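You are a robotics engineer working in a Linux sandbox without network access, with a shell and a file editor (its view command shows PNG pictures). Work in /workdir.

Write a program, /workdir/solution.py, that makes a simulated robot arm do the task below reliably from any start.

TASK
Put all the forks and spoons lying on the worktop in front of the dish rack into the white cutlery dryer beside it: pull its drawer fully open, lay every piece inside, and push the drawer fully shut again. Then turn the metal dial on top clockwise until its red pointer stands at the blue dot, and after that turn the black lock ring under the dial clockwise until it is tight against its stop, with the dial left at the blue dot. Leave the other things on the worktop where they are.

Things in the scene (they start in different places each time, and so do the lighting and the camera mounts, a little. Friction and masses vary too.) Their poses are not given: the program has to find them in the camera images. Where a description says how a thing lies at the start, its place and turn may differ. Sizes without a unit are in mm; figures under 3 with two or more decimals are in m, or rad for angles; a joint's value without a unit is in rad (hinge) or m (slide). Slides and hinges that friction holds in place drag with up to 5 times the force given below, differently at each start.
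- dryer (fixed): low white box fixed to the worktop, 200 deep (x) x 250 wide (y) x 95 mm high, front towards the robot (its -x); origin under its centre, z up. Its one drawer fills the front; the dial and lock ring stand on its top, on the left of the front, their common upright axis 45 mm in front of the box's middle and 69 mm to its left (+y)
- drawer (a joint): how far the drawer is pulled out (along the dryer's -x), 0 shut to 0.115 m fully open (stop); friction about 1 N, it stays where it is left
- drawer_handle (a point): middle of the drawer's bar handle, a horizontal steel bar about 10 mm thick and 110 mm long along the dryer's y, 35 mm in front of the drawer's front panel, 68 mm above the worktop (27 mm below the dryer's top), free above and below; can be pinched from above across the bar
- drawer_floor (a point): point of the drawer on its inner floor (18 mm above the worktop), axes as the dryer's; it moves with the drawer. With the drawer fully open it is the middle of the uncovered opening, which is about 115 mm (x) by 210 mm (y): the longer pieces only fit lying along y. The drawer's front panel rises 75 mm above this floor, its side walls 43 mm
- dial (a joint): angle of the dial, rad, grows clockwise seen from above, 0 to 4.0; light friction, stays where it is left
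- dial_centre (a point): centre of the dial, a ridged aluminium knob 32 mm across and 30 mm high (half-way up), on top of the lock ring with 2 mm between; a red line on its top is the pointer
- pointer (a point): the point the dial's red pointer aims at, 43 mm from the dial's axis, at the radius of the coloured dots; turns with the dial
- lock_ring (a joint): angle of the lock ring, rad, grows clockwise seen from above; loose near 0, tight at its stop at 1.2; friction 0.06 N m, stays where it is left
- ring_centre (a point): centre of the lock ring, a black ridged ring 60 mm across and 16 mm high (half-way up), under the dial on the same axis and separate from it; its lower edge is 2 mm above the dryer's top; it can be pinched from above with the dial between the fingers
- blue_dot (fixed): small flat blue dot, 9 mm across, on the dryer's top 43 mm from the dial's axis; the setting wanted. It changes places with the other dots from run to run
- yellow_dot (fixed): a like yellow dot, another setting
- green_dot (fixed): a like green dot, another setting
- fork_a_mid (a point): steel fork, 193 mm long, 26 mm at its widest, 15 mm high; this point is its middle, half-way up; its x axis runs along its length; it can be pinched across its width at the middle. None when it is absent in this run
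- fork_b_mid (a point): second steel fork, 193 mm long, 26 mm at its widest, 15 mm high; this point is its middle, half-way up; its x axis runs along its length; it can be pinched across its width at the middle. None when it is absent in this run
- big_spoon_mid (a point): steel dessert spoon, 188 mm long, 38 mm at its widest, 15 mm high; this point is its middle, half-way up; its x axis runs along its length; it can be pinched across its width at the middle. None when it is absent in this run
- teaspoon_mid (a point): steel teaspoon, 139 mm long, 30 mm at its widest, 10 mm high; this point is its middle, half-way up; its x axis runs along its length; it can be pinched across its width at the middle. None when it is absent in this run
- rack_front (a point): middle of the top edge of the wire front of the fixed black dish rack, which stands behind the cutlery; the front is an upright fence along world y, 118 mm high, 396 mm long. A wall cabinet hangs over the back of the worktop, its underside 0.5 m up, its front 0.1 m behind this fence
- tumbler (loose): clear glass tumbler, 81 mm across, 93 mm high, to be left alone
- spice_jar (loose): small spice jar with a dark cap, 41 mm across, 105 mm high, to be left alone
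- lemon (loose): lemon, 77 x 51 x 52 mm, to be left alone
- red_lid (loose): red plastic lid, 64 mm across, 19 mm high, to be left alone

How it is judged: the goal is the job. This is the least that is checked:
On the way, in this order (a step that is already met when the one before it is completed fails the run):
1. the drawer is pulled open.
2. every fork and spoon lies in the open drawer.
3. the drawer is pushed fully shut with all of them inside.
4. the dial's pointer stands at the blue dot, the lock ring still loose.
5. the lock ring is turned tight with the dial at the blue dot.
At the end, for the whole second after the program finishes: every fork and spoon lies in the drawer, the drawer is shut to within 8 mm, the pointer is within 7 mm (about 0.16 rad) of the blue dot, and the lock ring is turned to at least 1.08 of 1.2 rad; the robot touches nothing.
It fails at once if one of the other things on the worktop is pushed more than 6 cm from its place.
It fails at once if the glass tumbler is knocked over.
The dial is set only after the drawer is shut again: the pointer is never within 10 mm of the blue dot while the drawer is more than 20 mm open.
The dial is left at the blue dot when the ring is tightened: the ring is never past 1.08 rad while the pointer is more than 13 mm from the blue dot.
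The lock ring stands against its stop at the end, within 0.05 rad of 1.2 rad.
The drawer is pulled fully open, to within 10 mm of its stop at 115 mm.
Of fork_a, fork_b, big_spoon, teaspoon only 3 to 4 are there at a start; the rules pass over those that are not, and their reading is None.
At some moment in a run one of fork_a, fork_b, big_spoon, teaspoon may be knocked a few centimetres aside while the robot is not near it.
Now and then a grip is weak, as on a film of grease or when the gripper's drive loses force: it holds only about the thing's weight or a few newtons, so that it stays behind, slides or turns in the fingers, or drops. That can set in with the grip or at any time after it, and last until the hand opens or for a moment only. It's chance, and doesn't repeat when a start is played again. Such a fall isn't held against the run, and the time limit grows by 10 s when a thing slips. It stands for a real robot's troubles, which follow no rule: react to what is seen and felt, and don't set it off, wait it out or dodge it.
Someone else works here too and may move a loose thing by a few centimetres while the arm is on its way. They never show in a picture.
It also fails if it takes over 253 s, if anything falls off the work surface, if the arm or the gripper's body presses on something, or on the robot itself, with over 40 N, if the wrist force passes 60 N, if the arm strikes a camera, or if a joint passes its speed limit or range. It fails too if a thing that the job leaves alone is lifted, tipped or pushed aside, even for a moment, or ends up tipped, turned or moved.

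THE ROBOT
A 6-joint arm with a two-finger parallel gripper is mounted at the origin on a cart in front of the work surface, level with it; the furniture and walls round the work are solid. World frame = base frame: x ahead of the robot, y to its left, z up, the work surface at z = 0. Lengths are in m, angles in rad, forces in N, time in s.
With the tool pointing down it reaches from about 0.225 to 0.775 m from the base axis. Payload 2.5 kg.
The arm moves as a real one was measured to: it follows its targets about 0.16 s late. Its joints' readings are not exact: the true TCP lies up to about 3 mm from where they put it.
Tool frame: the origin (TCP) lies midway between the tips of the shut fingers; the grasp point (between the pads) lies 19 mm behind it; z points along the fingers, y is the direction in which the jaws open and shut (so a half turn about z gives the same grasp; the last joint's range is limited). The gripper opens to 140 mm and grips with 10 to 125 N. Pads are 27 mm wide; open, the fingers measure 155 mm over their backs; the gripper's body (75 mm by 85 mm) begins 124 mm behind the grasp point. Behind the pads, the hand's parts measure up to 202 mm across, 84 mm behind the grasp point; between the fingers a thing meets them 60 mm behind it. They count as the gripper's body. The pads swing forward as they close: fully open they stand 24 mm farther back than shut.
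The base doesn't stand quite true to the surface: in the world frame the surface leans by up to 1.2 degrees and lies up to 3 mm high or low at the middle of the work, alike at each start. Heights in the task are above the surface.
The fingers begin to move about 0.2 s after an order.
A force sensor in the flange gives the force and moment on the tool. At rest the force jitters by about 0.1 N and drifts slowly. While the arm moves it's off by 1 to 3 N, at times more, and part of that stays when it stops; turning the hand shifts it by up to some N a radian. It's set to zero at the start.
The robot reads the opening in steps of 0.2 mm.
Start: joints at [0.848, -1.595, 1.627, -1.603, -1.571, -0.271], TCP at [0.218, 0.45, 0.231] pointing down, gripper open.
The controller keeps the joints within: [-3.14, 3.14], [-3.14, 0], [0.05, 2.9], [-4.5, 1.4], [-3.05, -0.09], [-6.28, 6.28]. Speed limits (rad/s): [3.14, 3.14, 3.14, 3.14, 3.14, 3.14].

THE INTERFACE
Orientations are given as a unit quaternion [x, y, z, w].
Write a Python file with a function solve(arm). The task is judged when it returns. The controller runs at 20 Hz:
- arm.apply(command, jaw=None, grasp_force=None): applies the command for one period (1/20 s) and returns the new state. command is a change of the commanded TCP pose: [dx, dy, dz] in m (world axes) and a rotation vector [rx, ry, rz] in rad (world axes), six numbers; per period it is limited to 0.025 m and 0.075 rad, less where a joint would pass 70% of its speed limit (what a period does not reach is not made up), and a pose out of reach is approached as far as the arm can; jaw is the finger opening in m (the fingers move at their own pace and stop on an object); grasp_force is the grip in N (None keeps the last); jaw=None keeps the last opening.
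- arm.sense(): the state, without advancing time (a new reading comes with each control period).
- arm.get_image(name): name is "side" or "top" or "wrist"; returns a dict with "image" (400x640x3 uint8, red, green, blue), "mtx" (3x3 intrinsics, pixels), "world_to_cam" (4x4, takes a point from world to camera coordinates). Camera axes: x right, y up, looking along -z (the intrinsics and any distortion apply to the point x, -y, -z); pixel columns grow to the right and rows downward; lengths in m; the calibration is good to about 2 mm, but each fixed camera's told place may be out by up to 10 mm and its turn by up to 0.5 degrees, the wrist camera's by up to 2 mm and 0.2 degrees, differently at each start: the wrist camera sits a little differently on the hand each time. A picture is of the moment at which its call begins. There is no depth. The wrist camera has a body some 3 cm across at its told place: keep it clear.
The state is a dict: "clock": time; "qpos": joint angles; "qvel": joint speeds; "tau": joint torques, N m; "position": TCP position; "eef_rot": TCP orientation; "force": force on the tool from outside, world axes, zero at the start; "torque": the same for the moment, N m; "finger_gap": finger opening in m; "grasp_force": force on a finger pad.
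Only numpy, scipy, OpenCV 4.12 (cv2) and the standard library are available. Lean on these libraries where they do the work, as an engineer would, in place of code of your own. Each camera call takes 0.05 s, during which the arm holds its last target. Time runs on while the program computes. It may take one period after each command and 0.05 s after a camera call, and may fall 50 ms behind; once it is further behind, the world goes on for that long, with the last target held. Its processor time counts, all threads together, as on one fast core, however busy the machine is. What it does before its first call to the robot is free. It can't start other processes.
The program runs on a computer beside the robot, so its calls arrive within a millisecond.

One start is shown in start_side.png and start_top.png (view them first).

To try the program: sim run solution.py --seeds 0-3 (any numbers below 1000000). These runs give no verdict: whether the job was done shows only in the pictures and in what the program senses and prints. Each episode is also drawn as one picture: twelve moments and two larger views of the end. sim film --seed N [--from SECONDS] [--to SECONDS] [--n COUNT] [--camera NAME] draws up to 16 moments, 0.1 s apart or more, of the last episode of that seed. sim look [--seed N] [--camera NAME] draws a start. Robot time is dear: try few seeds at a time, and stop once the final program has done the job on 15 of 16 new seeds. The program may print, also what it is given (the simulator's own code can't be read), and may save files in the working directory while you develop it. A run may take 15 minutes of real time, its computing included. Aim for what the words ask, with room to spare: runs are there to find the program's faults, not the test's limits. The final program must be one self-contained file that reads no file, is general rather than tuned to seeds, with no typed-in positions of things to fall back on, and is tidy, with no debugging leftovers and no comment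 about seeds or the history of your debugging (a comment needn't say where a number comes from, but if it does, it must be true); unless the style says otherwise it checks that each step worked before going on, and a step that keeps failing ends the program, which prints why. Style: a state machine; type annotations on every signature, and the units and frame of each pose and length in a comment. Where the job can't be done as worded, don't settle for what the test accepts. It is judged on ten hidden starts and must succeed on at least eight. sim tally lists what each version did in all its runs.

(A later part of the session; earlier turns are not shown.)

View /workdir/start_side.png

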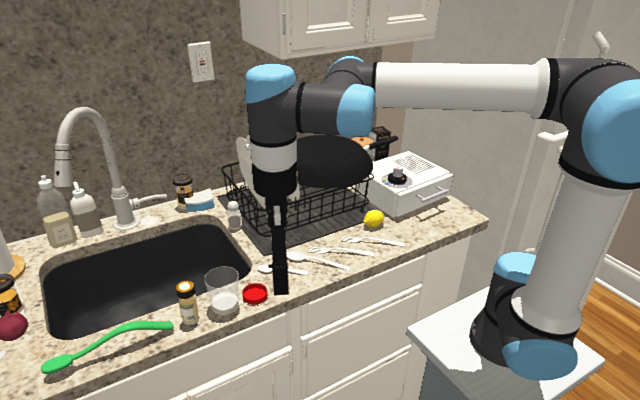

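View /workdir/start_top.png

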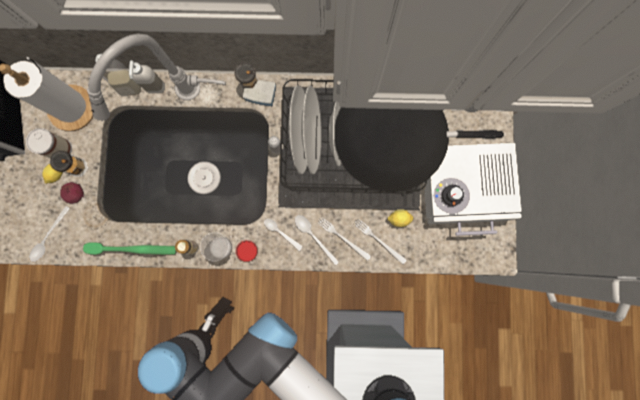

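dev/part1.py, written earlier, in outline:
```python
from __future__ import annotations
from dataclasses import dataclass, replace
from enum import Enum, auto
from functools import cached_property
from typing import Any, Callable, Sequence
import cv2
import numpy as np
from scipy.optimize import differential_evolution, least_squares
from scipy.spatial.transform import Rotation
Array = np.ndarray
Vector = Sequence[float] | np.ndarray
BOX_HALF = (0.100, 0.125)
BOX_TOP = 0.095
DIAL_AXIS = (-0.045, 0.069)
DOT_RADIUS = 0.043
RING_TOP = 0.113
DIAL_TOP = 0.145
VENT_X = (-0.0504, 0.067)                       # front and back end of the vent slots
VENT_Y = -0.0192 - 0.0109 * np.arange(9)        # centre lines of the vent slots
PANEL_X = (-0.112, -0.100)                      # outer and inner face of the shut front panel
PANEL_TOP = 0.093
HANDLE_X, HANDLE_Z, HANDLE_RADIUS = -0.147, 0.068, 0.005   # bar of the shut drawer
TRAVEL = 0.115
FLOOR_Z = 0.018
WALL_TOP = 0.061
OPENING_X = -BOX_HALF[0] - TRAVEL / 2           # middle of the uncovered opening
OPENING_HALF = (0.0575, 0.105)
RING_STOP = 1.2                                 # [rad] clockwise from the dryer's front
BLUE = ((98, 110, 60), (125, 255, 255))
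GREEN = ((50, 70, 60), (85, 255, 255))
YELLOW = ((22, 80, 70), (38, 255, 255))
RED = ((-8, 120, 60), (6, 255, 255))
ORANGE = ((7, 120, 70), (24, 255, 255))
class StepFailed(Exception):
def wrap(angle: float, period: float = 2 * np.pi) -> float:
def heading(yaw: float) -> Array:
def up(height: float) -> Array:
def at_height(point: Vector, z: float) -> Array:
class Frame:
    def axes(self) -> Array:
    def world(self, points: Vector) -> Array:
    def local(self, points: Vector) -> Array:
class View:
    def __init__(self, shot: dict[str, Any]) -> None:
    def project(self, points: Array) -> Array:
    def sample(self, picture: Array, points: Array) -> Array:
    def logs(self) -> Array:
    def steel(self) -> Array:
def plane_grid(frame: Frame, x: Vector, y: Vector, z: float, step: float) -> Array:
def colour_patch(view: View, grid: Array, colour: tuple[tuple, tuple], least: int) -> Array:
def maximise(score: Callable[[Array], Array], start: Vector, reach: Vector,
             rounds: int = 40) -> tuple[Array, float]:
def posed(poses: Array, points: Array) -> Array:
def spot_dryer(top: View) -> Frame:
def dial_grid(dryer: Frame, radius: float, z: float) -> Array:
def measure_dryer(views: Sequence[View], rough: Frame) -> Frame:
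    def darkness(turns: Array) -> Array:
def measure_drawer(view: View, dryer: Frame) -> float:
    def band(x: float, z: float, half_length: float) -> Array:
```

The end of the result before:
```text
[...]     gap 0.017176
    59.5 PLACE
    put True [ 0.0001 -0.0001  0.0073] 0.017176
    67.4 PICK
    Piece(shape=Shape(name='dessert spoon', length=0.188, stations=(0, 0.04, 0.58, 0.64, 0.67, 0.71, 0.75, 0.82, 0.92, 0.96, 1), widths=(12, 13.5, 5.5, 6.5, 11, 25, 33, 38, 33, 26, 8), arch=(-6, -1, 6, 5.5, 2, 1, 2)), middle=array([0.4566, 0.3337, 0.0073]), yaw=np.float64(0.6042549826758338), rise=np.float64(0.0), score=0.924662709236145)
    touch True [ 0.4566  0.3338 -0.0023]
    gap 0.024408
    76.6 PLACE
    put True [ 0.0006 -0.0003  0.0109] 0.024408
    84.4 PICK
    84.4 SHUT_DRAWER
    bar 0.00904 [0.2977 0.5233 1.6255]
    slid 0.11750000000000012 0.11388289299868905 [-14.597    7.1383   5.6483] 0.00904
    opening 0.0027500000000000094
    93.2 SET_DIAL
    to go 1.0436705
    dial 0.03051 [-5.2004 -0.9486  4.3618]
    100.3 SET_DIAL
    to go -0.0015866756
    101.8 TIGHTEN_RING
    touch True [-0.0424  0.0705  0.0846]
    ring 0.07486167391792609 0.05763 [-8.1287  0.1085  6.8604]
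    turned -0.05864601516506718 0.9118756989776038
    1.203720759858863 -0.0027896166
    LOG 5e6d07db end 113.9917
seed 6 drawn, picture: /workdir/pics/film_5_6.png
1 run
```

```bash
cd /workdir/dev; cat > sh.py <<'E'
import sys,pickle,cv2,numpy as np
shots,log=pickle.load(open(f'logs/{sys.argv[1]}.pkl','rb'))
if len(sys.argv)<3:
    for i,v in enumerate(shots): print(i,v['name'],round(v['state']['clock'],1),np.round(v['state']['position'],3),round(v['state']['finger_gap'],4))
else:
    ims=[]
    for i in sys.argv[2:]:
        v=shots[int(i)]; im=v['image'][...,::-1].copy(); cv2.putText(im,f"{i} t={v['state']['clock']:.1f}",(5,20),0,.6,(0,255,0),2); ims.append(im)
    while len(ims)%3: ims.append(ims[0]*0)
    cv2.imwrite('m.png',np.vstack([np.hstack(ims[i:i+3]) for i in range(0,len(ims),3)]))
E
python3 sh.py 5e6d07db; python3 sh.py 5e6d07db 3 4 6 7 8 9 10 11 12 15 16 17
```

View /workdir/pics/film_5_6.png

View /workdir/dev/m.png

```text
0 top 0.1 [0.218 0.45  0.231] 0.1399
1 wrist 4.5 [ 0.587 -0.264  0.19 ] 0.1399
2 wrist 5.5 [ 0.497 -0.264  0.19 ] 0.1399
3 wrist 14.6 [ 0.428 -0.284  0.18 ] 0.1399
4 wrist 15.6 [ 0.497 -0.287  0.18 ] 0.1399
5 wrist 16.5 [ 0.495 -0.346  0.18 ] 0.1399
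6 wrist 19.1 [0.41  0.097 0.24 ] 0.1399
7 wrist 21.6 [ 0.437 -0.124  0.17 ] 0.1399
8 wrist 22.9 [ 0.45  -0.067  0.07 ] 0.0301
9 wrist 28.3 [ 0.451 -0.067  0.088] 0.019
10 wrist 29.7 [ 0.512 -0.241  0.088] 0.0172
11 wrist 32.3 [ 0.512 -0.243  0.025] 0.0165
12 wrist 34.2 [ 0.497 -0.287  0.18 ] 0.1399
13 wrist 35.1 [ 0.495 -0.346  0.18 ] 0.1399
14 wrist 37.6 [0.438 0.074 0.17 ] 0.1399
15 wrist 38.9 [0.465 0.126 0.07 ] 0.0301
16 wrist 43.5 [0.465 0.126 0.089] 0.0174
17 wrist 45.7 [ 0.46  -0.239  0.089] 0.0174
18 wrist 47.8 [ 0.46  -0.239  0.022] 0.0174
19 wrist 49.7 [ 0.497 -0.287  0.18 ] 0.1399
20 wrist 50.6 [ 0.495 -0.346  0.18 ] 0.1399
21 wrist 53.9 [0.439 0.237 0.17 ] 0.1399
22 wrist 55.1 [0.466 0.283 0.07 ] 0.0301
23 wrist 59.6 [0.466 0.283 0.09 ] 0.0172
24 wrist 62.6 [ 0.495 -0.24   0.09 ] 0.0172
25 wrist 64.7 [ 0.495 -0.241  0.023] 0.0172
26 wrist 66.5 [ 0.497 -0.287  0.18 ] 0.1399
27 wrist 67.5 [ 0.495 -0.346  0.18 ] 0.1399
28 wrist 71.0 [0.421 0.291 0.17 ] 0.1399
29 wrist 72.2 [0.457 0.334 0.07 ] 0.0301
30 wrist 76.7 [0.457 0.334 0.091] 0.0244
31 wrist 79.9 [ 0.477 -0.24   0.091] 0.0244
32 wrist 81.8 [ 0.478 -0.24   0.027] 0.0244
33 wrist 83.5 [ 0.497 -0.287  0.18 ] 0.1399
34 wrist 84.4 [ 0.495 -0.346  0.18 ] 0.1399
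35 wrist 93.3 [ 0.542 -0.288  0.18 ] 0.1399
36 wrist 94.2 [ 0.596 -0.236  0.18 ] 0.08
37 wrist 101.9 [ 0.596 -0.236  0.18 ] 0.08
38 wrist 102.0 [ 0.596 -0.236  0.18 ] 0.08
39 wrist 114.0 [ 0.596 -0.236  0.18 ] 0.08
```

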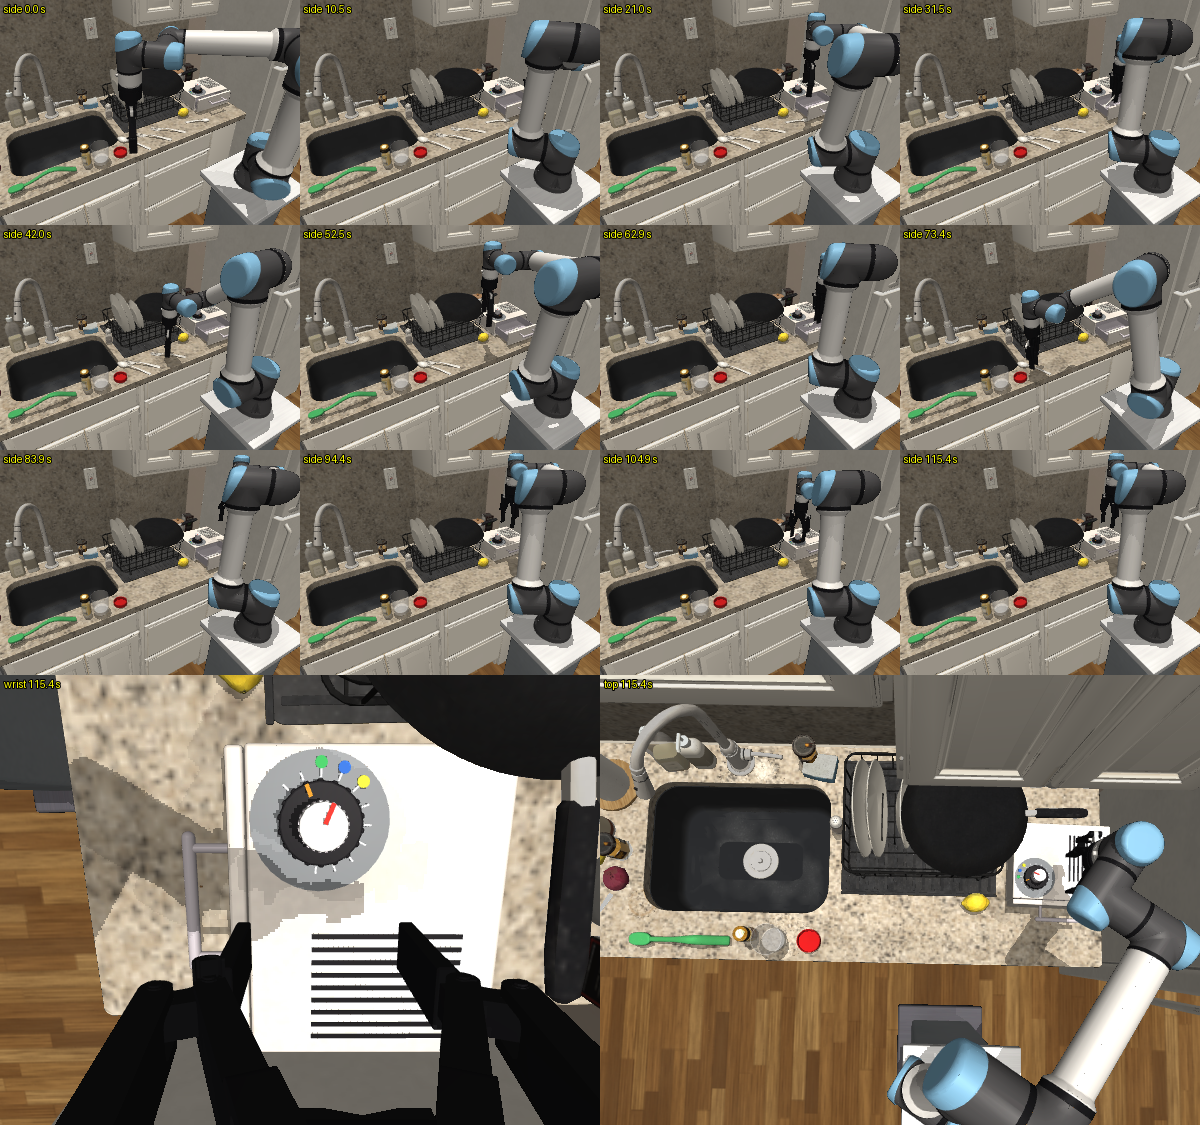

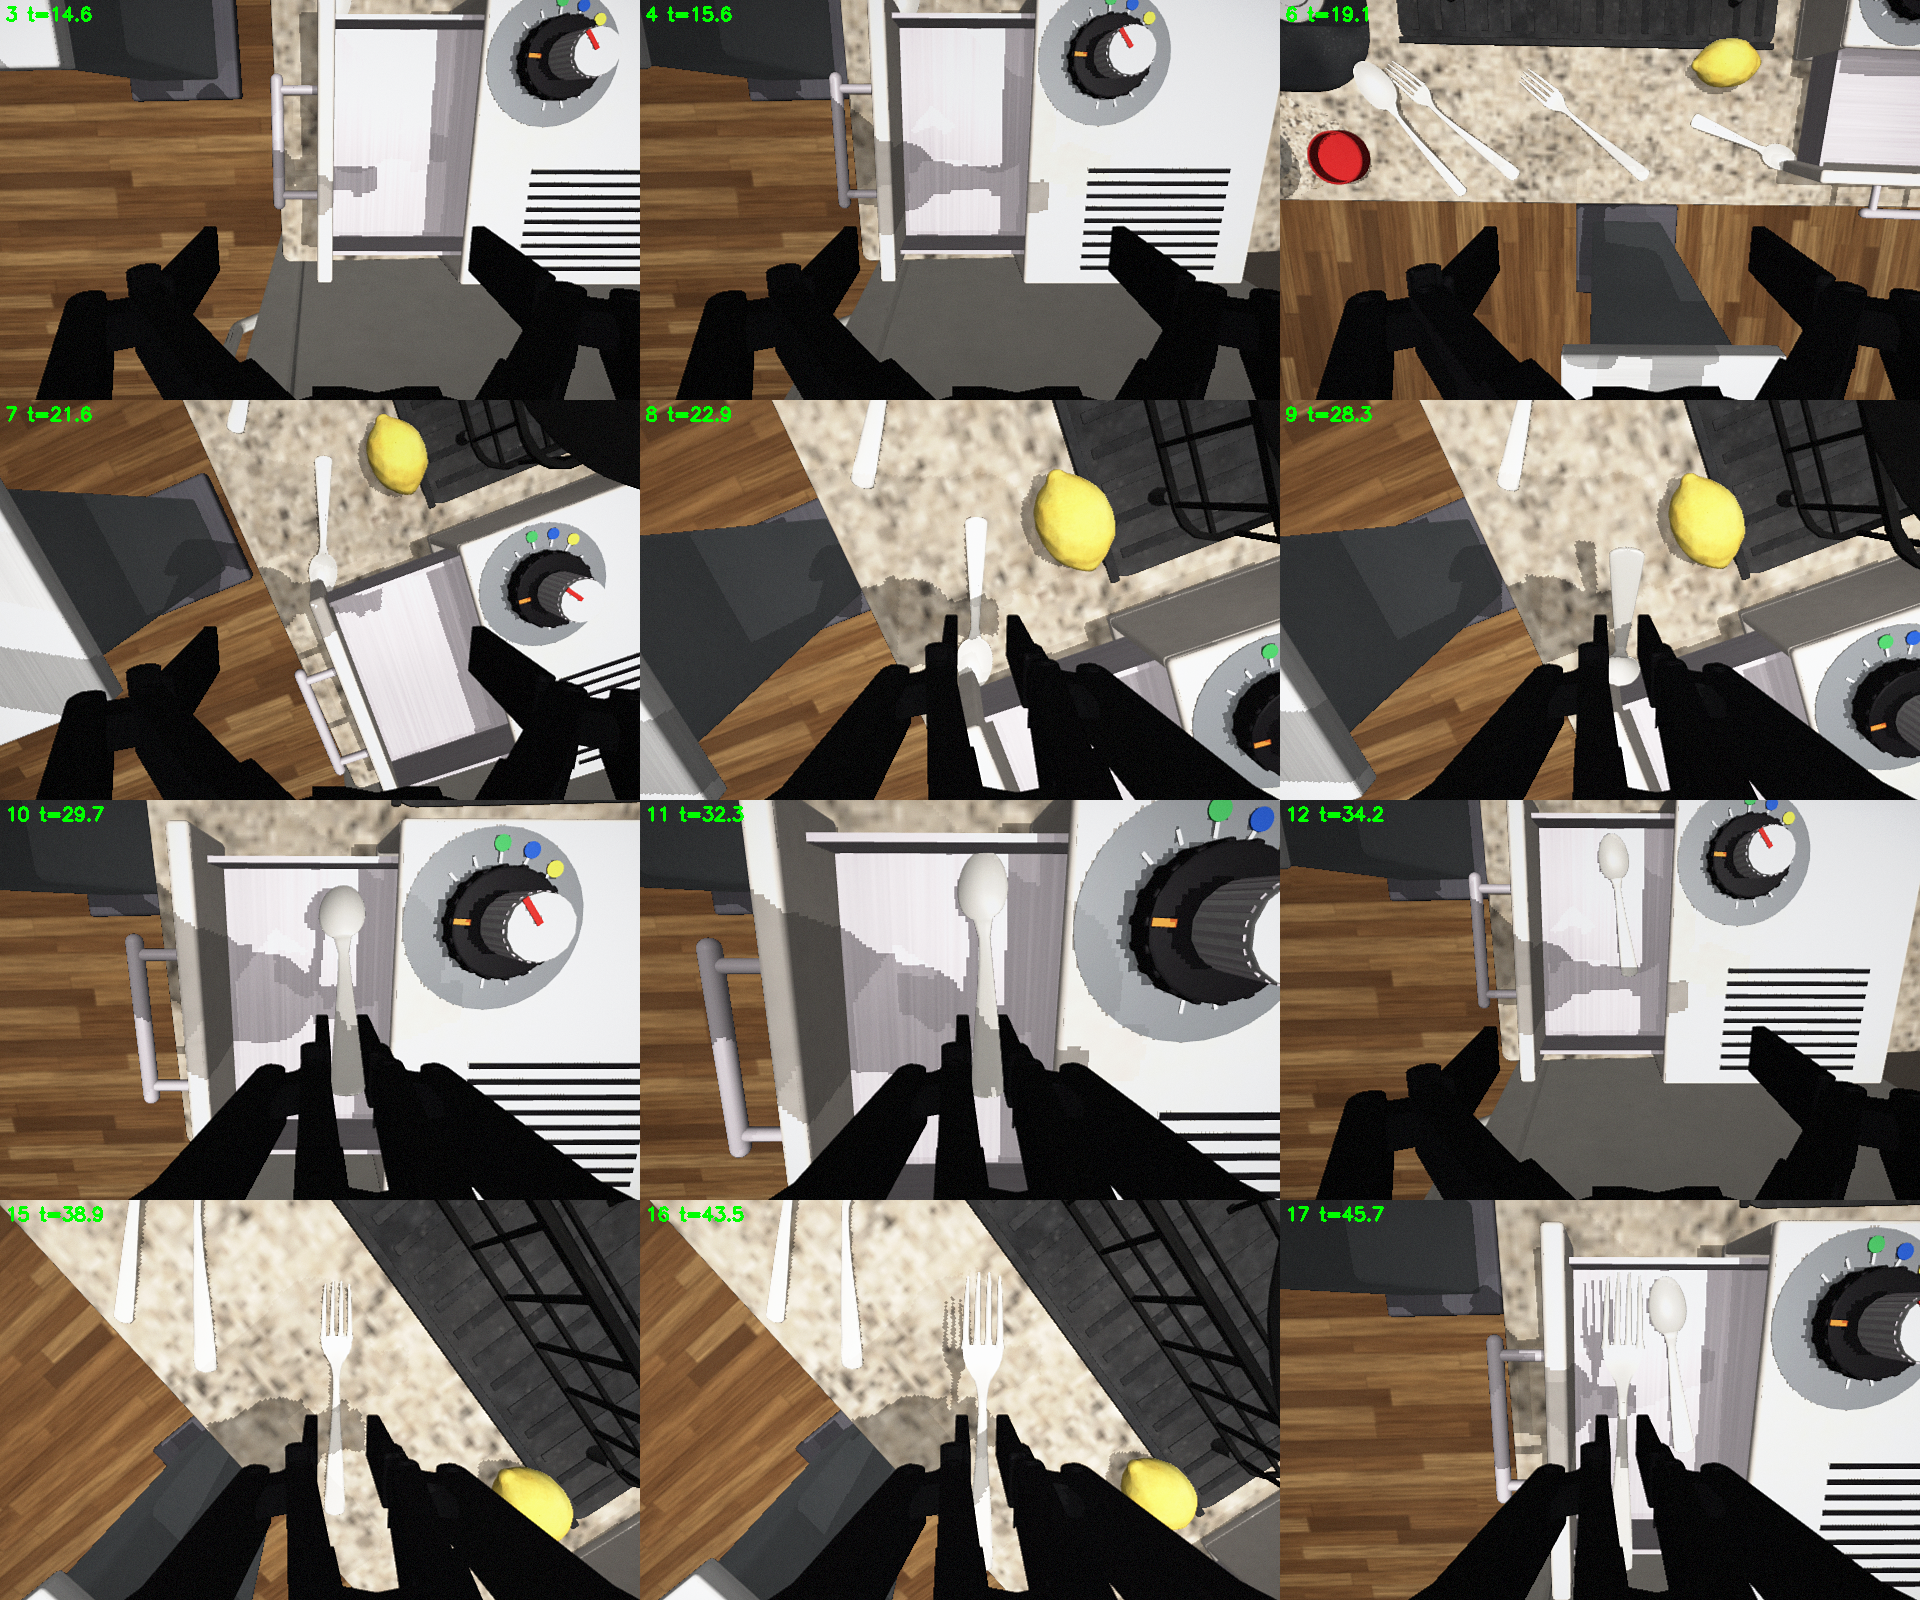

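```bash
cd /workdir/dev; python3 sh.py 5e6d07db 18 19 21 22 23 24 26 29 30 31 32 33; cat > a5.py <<'E'
from part1 import *
import pickle
shots,log=pickle.load(open('logs/5e6d07db.pkl','rb'))
d=Frame(np.array([ 0.6432, -0.2459, -0.0022]),-0.036)
g=plane_grid(d,(-.24,-.08),(-.13,.13),.024,.0005); r=[[],[]]
for i in (4,12,19,26,33):
    v=View(shots[i]); r[0].append(v.sample(v.image,g).transpose(1,0,2)[::-1,:,::-1])
    c=v.sample(v.logs[...,1]-(v.logs[...,0]+v.logs[...,2])/2,g).T[::-1]
    r[1].append(cv2.applyColorMap(np.clip((c+.06)/.1*255,0,255).astype(np.uint8),cv2.COLORMAP_TURBO))
cv2.imwrite('m2.png',np.vstack([np.hstack(x) for x in r]))
np.set_printoptions(precision=2,suppress=True,linewidth=200)
F=np.array([l[2]['force'] for l in log]); T=np.array([l[2]['clock'] for l in log]); n=np.linalg.norm(F,axis=1)
for i in range(len(log)):
    if n[i]>9 or abs(log[i][2]['torque'][2])>.5: print(round(T[i],2),log[i][0][:3]*1000,log[i][2]['position']*1000,F[i],round(log[i][2]['torque'][2],2),round(log[i][2]['finger_gap']*1000,1))
E
python3 a5.py | awk 'NR<400' | cut -c1-130 | awk 'NR%2==0' | head -120
```

View /workdir/dev/m.png

View /workdir/dev/m2.png

```text
12.32 [-0.4  -0.01  0.  ] [ 376.76 -237.05   54.69] [13.26 -7.13 -6.6 ] -0.11 9.0
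12.42 [0. 0. 0.] [ 376.81 -237.04   54.74] [13.49 -6.65 -8.84] -0.11 9.0
25.71 [ 0.   0.  -0.6] [450.54 -67.5   -4.89] [-7.7   2.9  23.93] 0.01 30.1
25.81 [0.   0.   0.78] [450.7  -67.55  -4.89] [-11.33   4.41  29.44] 0.01 30.1
26.36 [0. 0. 0.] [450.6  -67.53  -1.84] [-4.95  2.13 17.75] -0.02 21.0
26.86 [0.   0.   9.18] [449.98 -67.1   10.17] [  0.08  -0.43 -10.61] 0.03 20.6
28.61 [  3.97 -11.27   0.  ] [456.14 -80.68  88.35] [-1.65 12.26  1.18] -0.2 19.0
28.71 [  4.61 -13.09   0.  ] [461.8  -97.43  88.03] [-1.84  8.84 -0.42] -0.07 18.8
28.91 [  4.61 -13.09   0.  ] [ 478.82 -144.54   87.89] [-2.8  15.53  0.17] 0.11 18.8
32.11 [ 0.    0.   -1.25] [ 512.11 -241.86   27.79] [-1.64 -4.89  8.12] -0.03 16.5
32.21 [ 0.    0.   -0.25] [ 512.22 -242.57   25.64] [-2.28 -9.21  8.93] -0.02 16.5
41.56 [ 0.   0.  -0.6] [464.71 125.58  -3.65] [-9.1  -1.71 24.87] 0.11 30.1
41.66 [0.   0.   0.78] [464.81 125.56  -3.65] [-12.08  -2.49  28.13] 0.14 30.1
57.65 [ 0.   0.  -0.6] [466.29 283.25  -2.62] [-4.77 -3.15 14.68] 0.11 30.1
57.75 [0.   0.   0.78] [466.35 283.27  -2.64] [-7.35 -4.36 19.27] 0.16 30.1
74.84 [0.   0.   0.78] [456.66 333.78  -2.22] [-4.42 -4.72 14.29] 0.16 30.1
81.89 [0. 0. 0.] [ 477.45 -240.23   27.07] [-2.31  1.52 11.14] -0.06 24.4
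90.89 [ 0.4 -0.   0. ] [ 492.59 -239.56   53.06] [-13.23   6.84   4.09] -0.15 9.0
90.99 [-2.72  0.89 -0.7 ] [ 492.78 -239.57   53.03] [-19.13   8.01   8.88] -0.15 9.0
91.09 [0. 0. 0.] [ 492.49 -239.55   53.01] [-12.23   4.33   6.03] -0.14 9.0
97.09 [0. 0. 0.] [ 600.24 -175.64  121.86] [-12.24  -1.7    9.53] -0.06 30.5
97.19 [-0.02  0.    0.01] [ 600.18 -175.62  121.99] [-8.75 -1.21  4.88] -0.04 30.5
97.29 [-0.01  0.    0.  ] [ 600.14 -175.63  121.97] [-8.34 -1.34  4.15] -0.04 30.5
97.39 [-0.01  0.    0.  ] [ 600.13 -175.66  122.  ] [-8.25 -0.99  4.02] 0.12 30.5
97.49 [-0.01  0.    0.  ] [ 600.08 -175.69  121.98] [-8.8  -1.47  4.33] 0.12 30.5
97.59 [-0.01  0.    0.  ] [ 600.04 -175.71  122.01] [-8.71 -1.62  3.98] 0.12 30.5
97.74 [-0.  0.  0.] [ 599.94 -175.75  122.  ] [-8.43 -1.98  4.72] 0.1 30.5
97.84 [-0.01  0.    0.01] [ 599.9  -175.77  122.  ] [-8.31 -2.09  4.71] 0.12 30.5
97.94 [-0.01  0.    0.01] [ 599.82 -175.78  121.99] [-8.84 -1.34  4.83] 0.12 30.5
98.04 [-0.01  0.    0.  ] [ 599.77 -175.8   122.  ] [-8.39 -1.58  5.24] 0.11 30.5
98.14 [-0.02  0.    0.01] [ 599.72 -175.79  122.01] [-8.59 -1.5   5.03] 0.11 30.5
98.24 [-0.02  0.    0.01] [ 599.65 -175.78  122.  ] [-9.38 -1.45  4.65] 0.12 30.5
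98.34 [-0.01  0.    0.  ] [ 599.59 -175.77  122.  ] [-8.87 -1.94  4.75] 0.12 30.5
98.44 [-0.01  0.    0.01] [ 599.53 -175.77  122.  ] [-8.67 -1.88  4.71] 0.12 30.5
98.54 [-0.01  0.    0.01] [ 599.46 -175.77  122.  ] [-8.27 -1.67  4.83] 0.12 30.5
98.64 [-0.01  0.    0.  ] [ 599.41 -175.74  122.01] [-8.52 -1.44  4.09] 0.13 30.5
98.74 [-0.02  0.    0.01] [ 599.36 -175.73  122.01] [-8.92 -1.73  5.17] 0.13 30.5
98.84 [-0.02  0.    0.01] [ 599.32 -175.7   122.02] [-8.4  -1.26  5.35] 0.12 30.5
98.94 [-0.01  0.    0.01] [ 599.26 -175.68  122.03] [-8.82 -0.85  5.08] 0.13 30.5
99.04 [0. 0. 0.] [ 599.21 -175.65  122.02] [-8.89 -1.6   5.51] 0.13 30.5
99.14 [0. 0. 0.] [ 599.16 -175.63  122.01] [-8.34 -1.34  5.68] 0.14 30.5
99.24 [0. 0. 0.] [ 599.16 -175.63  122.02] [-8.66 -1.24  5.29] 0.13 30.5
99.34 [0. 0. 0.] [ 599.14 -175.61  122.01] [-8.55 -1.39  5.17] 0.14 30.5
99.44 [0. 0. 0.] [ 599.15 -175.61  122.  ] [-8.37 -1.46  5.45] 0.14 30.5
99.54 [0. 0. 0.] [ 599.15 -175.63  122.02] [-8.55 -1.37  5.25] 0.14 30.5
99.64 [0. 0. 0.] [ 599.15 -175.64  122.02] [-8.53 -1.45  5.4 ] 0.14 30.5
99.74 [0. 0. 0.] [ 599.15 -175.62  122.01] [-8.73 -1.47  5.52] 0.13 30.5
99.84 [0. 0. 0.] [ 599.16 -175.62  122.03] [-8.61 -1.44  5.36] 0.14 30.5
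99.94 [0. 0. 0.] [ 599.15 -175.63  122.02] [-8.56 -1.39  5.43] 0.14 30.5
100.04 [0. 0. 0.] [ 599.15 -175.63  122.03] [-8.78 -1.42  5.35] 0.14 30.5
100.14 [0. 0. 0.] [ 599.15 -175.62  122.03] [-8.48 -1.32  5.31] 0.13 30.5
106.29 [ 0.   0.  -0.6] [ 600.66 -175.31   82.46] [-3.81  1.48 10.09] -0.08 80.0
106.39 [0.   0.   0.94] [ 600.77 -175.35   82.49] [-5.65  2.57 11.12] -0.11 80.0
107.14 [-0.27  0.    0.25] [ 599.7  -175.56   88.79] [-13.76   1.4   11.05] -0.04 57.6
107.24 [-0.06  0.    0.06] [ 599.61 -175.62   88.84] [-11.41   0.48   8.34] -0.05 57.6
107.34 [-0.04  0.    0.03] [ 599.54 -175.61   88.88] [-9.57 -0.08  5.67] -0.02 57.6
107.44 [-0.03  0.    0.01] [ 599.5  -175.6    88.91] [-8.46 -0.53  4.06] 0.05 57.6
107.54 [-0.02  0.    0.01] [ 599.45 -175.6    88.91] [-8.2  -1.22  3.74] 0.05 57.6
107.69 [-0.01  0.    0.  ] [ 599.36 -175.6    88.9 ] [-7.86 -0.73  4.52] 0.06 57.6
107.94 [-0.02  0.    0.  ] [ 599.23 -175.59   88.9 ] [-7.75 -1.15  4.66] 0.06 57.6
108.49 [-0.01  0.    0.  ] [ 598.98 -175.53   88.91] [-7.82 -0.47  4.74] 0.07 57.6
108.69 [-0.01  0.    0.  ] [ 598.87 -175.48   88.91] [-7.93 -0.94  5.03] 0.07 57.6
108.79 [-0.01  0.    0.01] [ 598.84 -175.48   88.94] [-7.56 -0.4   5.22] 0.08 57.6
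108.89 [-0.01  0.    0.01] [ 598.8  -175.43   88.92] [-7.75 -0.8   5.16] 0.07 57.6
109.29 [-0.01  0.    0.01] [ 598.65 -175.32   88.94] [-7.65 -0.23  5.07] 0.1 57.6
111.29 [-0.  0.  0.] [ 598.5  -175.12   88.96] [-6.19 -1.23  3.48] 0.69 57.6
111.39 [-0.97  0.19 -0.29] [ 598.48 -175.12   88.96] [-6.31 -0.94  3.93] 1.03 57.6
111.49 [0. 0. 0.] [ 598.36 -175.08   88.95] [-2.84 -1.79  2.98] 0.92 57.6
111.59 [0. 0. 0.] [ 598.29 -175.06   88.93] [-0.82 -2.    2.3 ] 0.82 57.6
```

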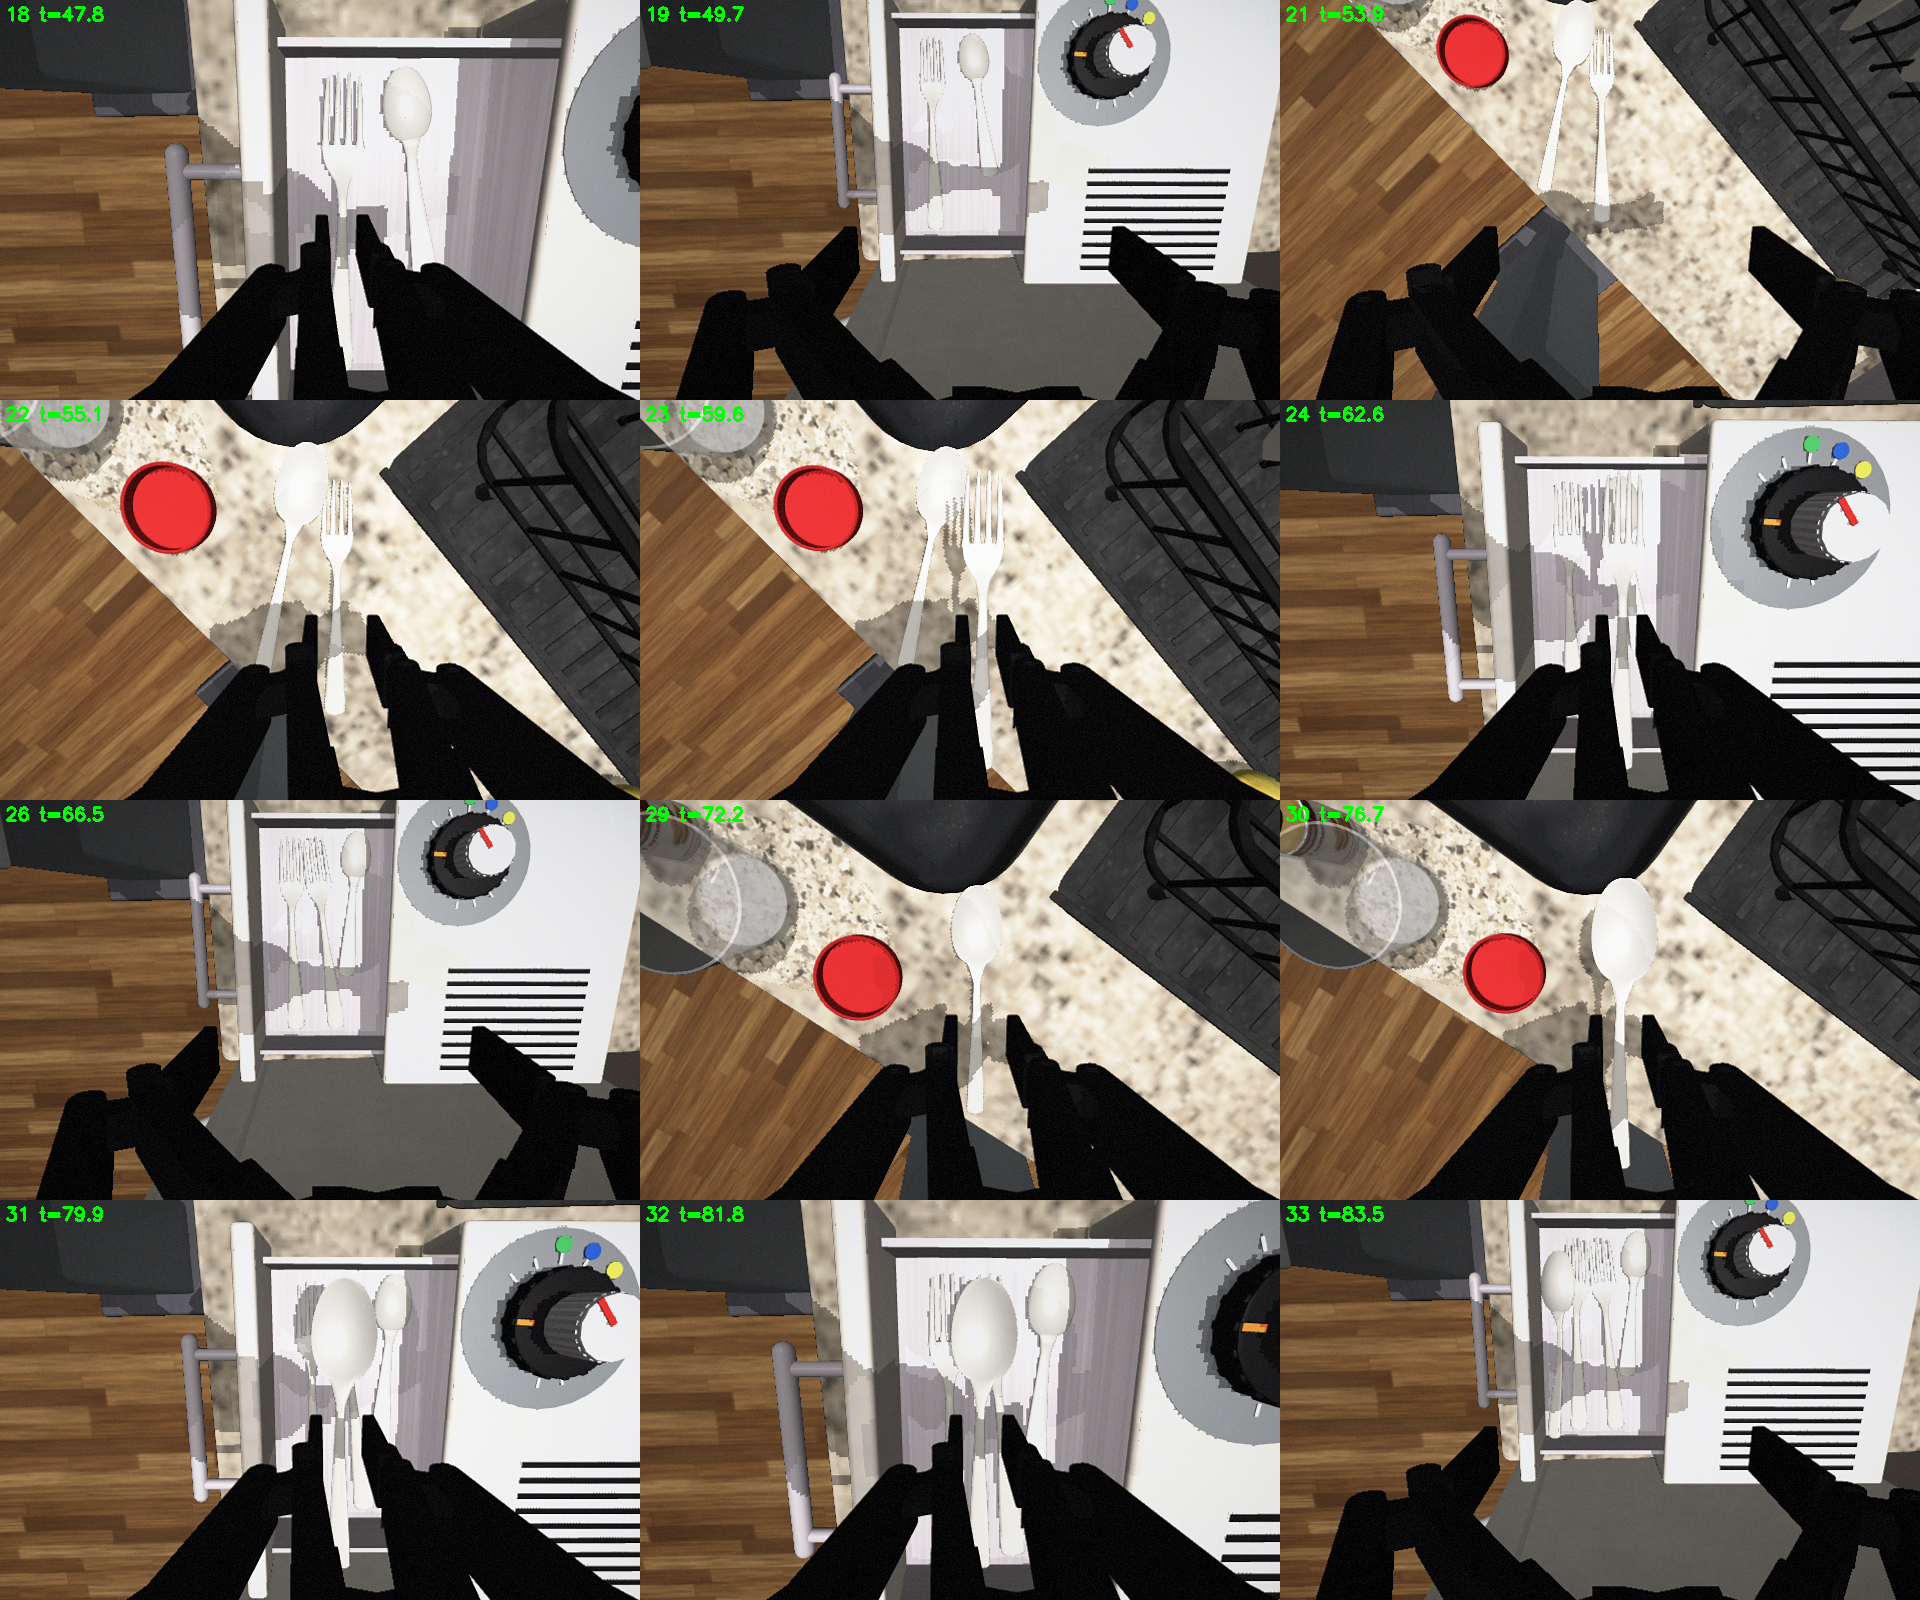

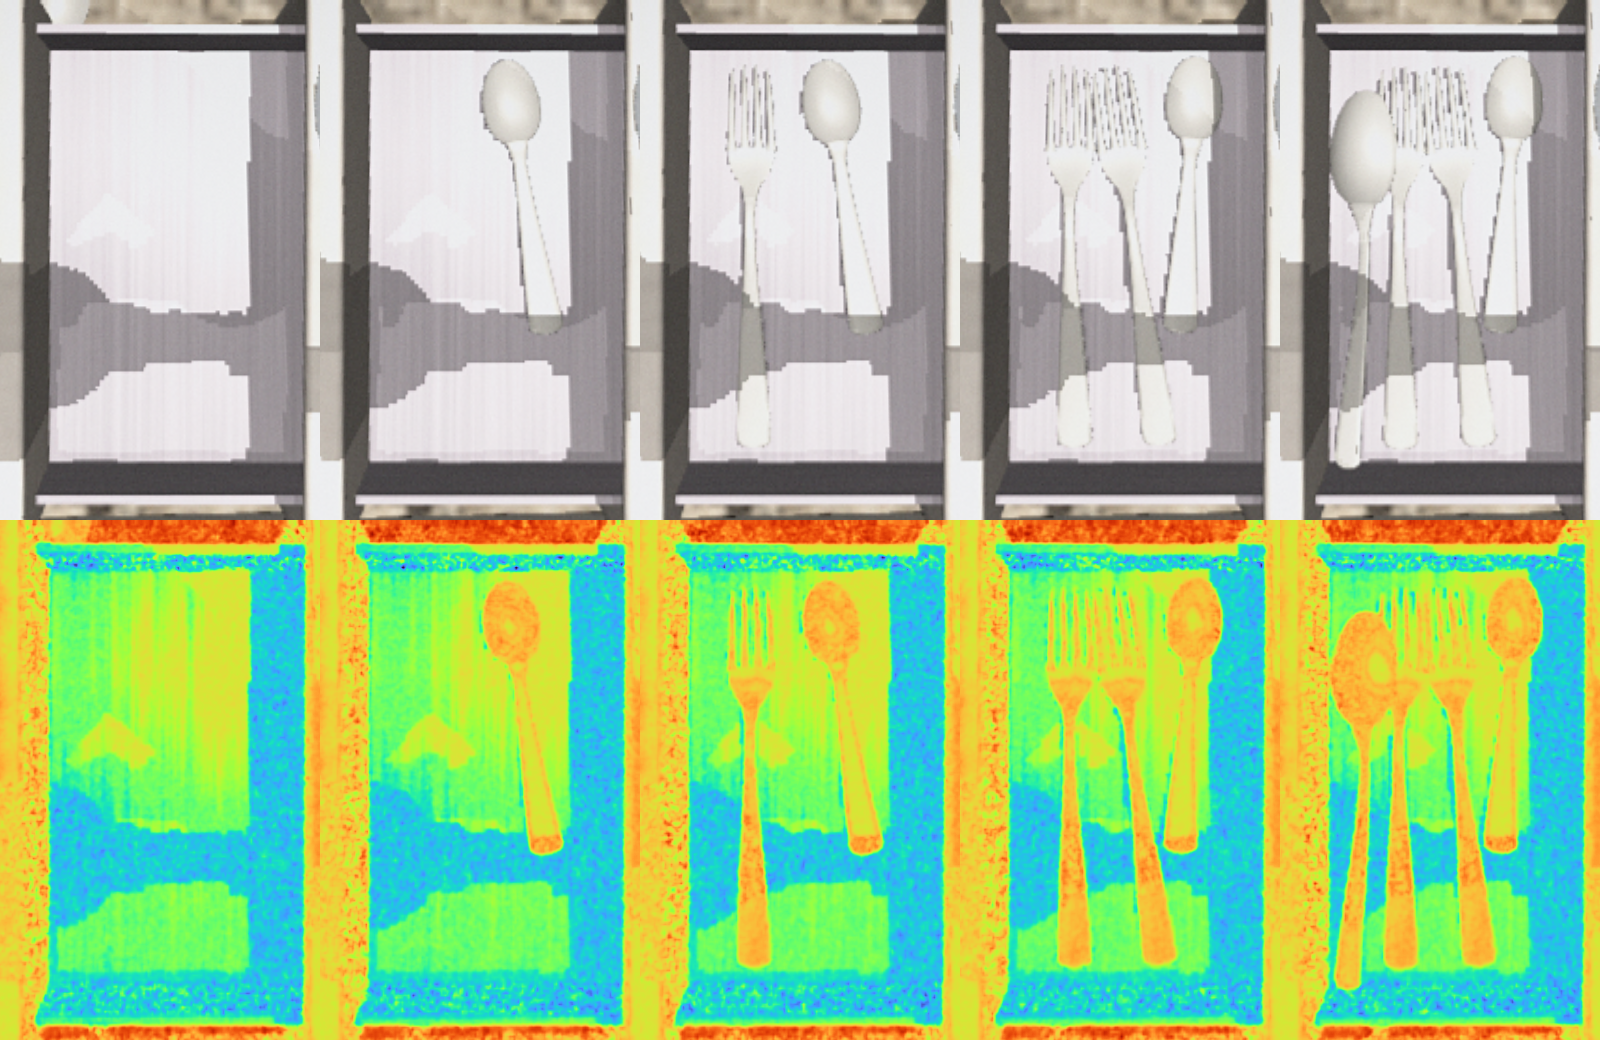

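```bash
cd /workdir; for s in $(seq 10 41); do sim look --seed $s --camera top >/dev/null; done; python3 -c "
import cv2,numpy as np
ims=[]
for s in range(10,42):
    i=cv2.resize(cv2.imread(f'pics/look_{s}.png')[160:285,215:535],None,fx=1.5,fy=1.5,interpolation=cv2.INTER_CUBIC); cv2.putText(i,str(s),(5,20),0,.7,(0,255,0),2); ims.append(i)
cv2.imwrite('dev/m.png',np.vstack([np.hstack(ims[i:i+4]) for i in range(0,32,4)]))"
```

View /workdir/dev/m.png

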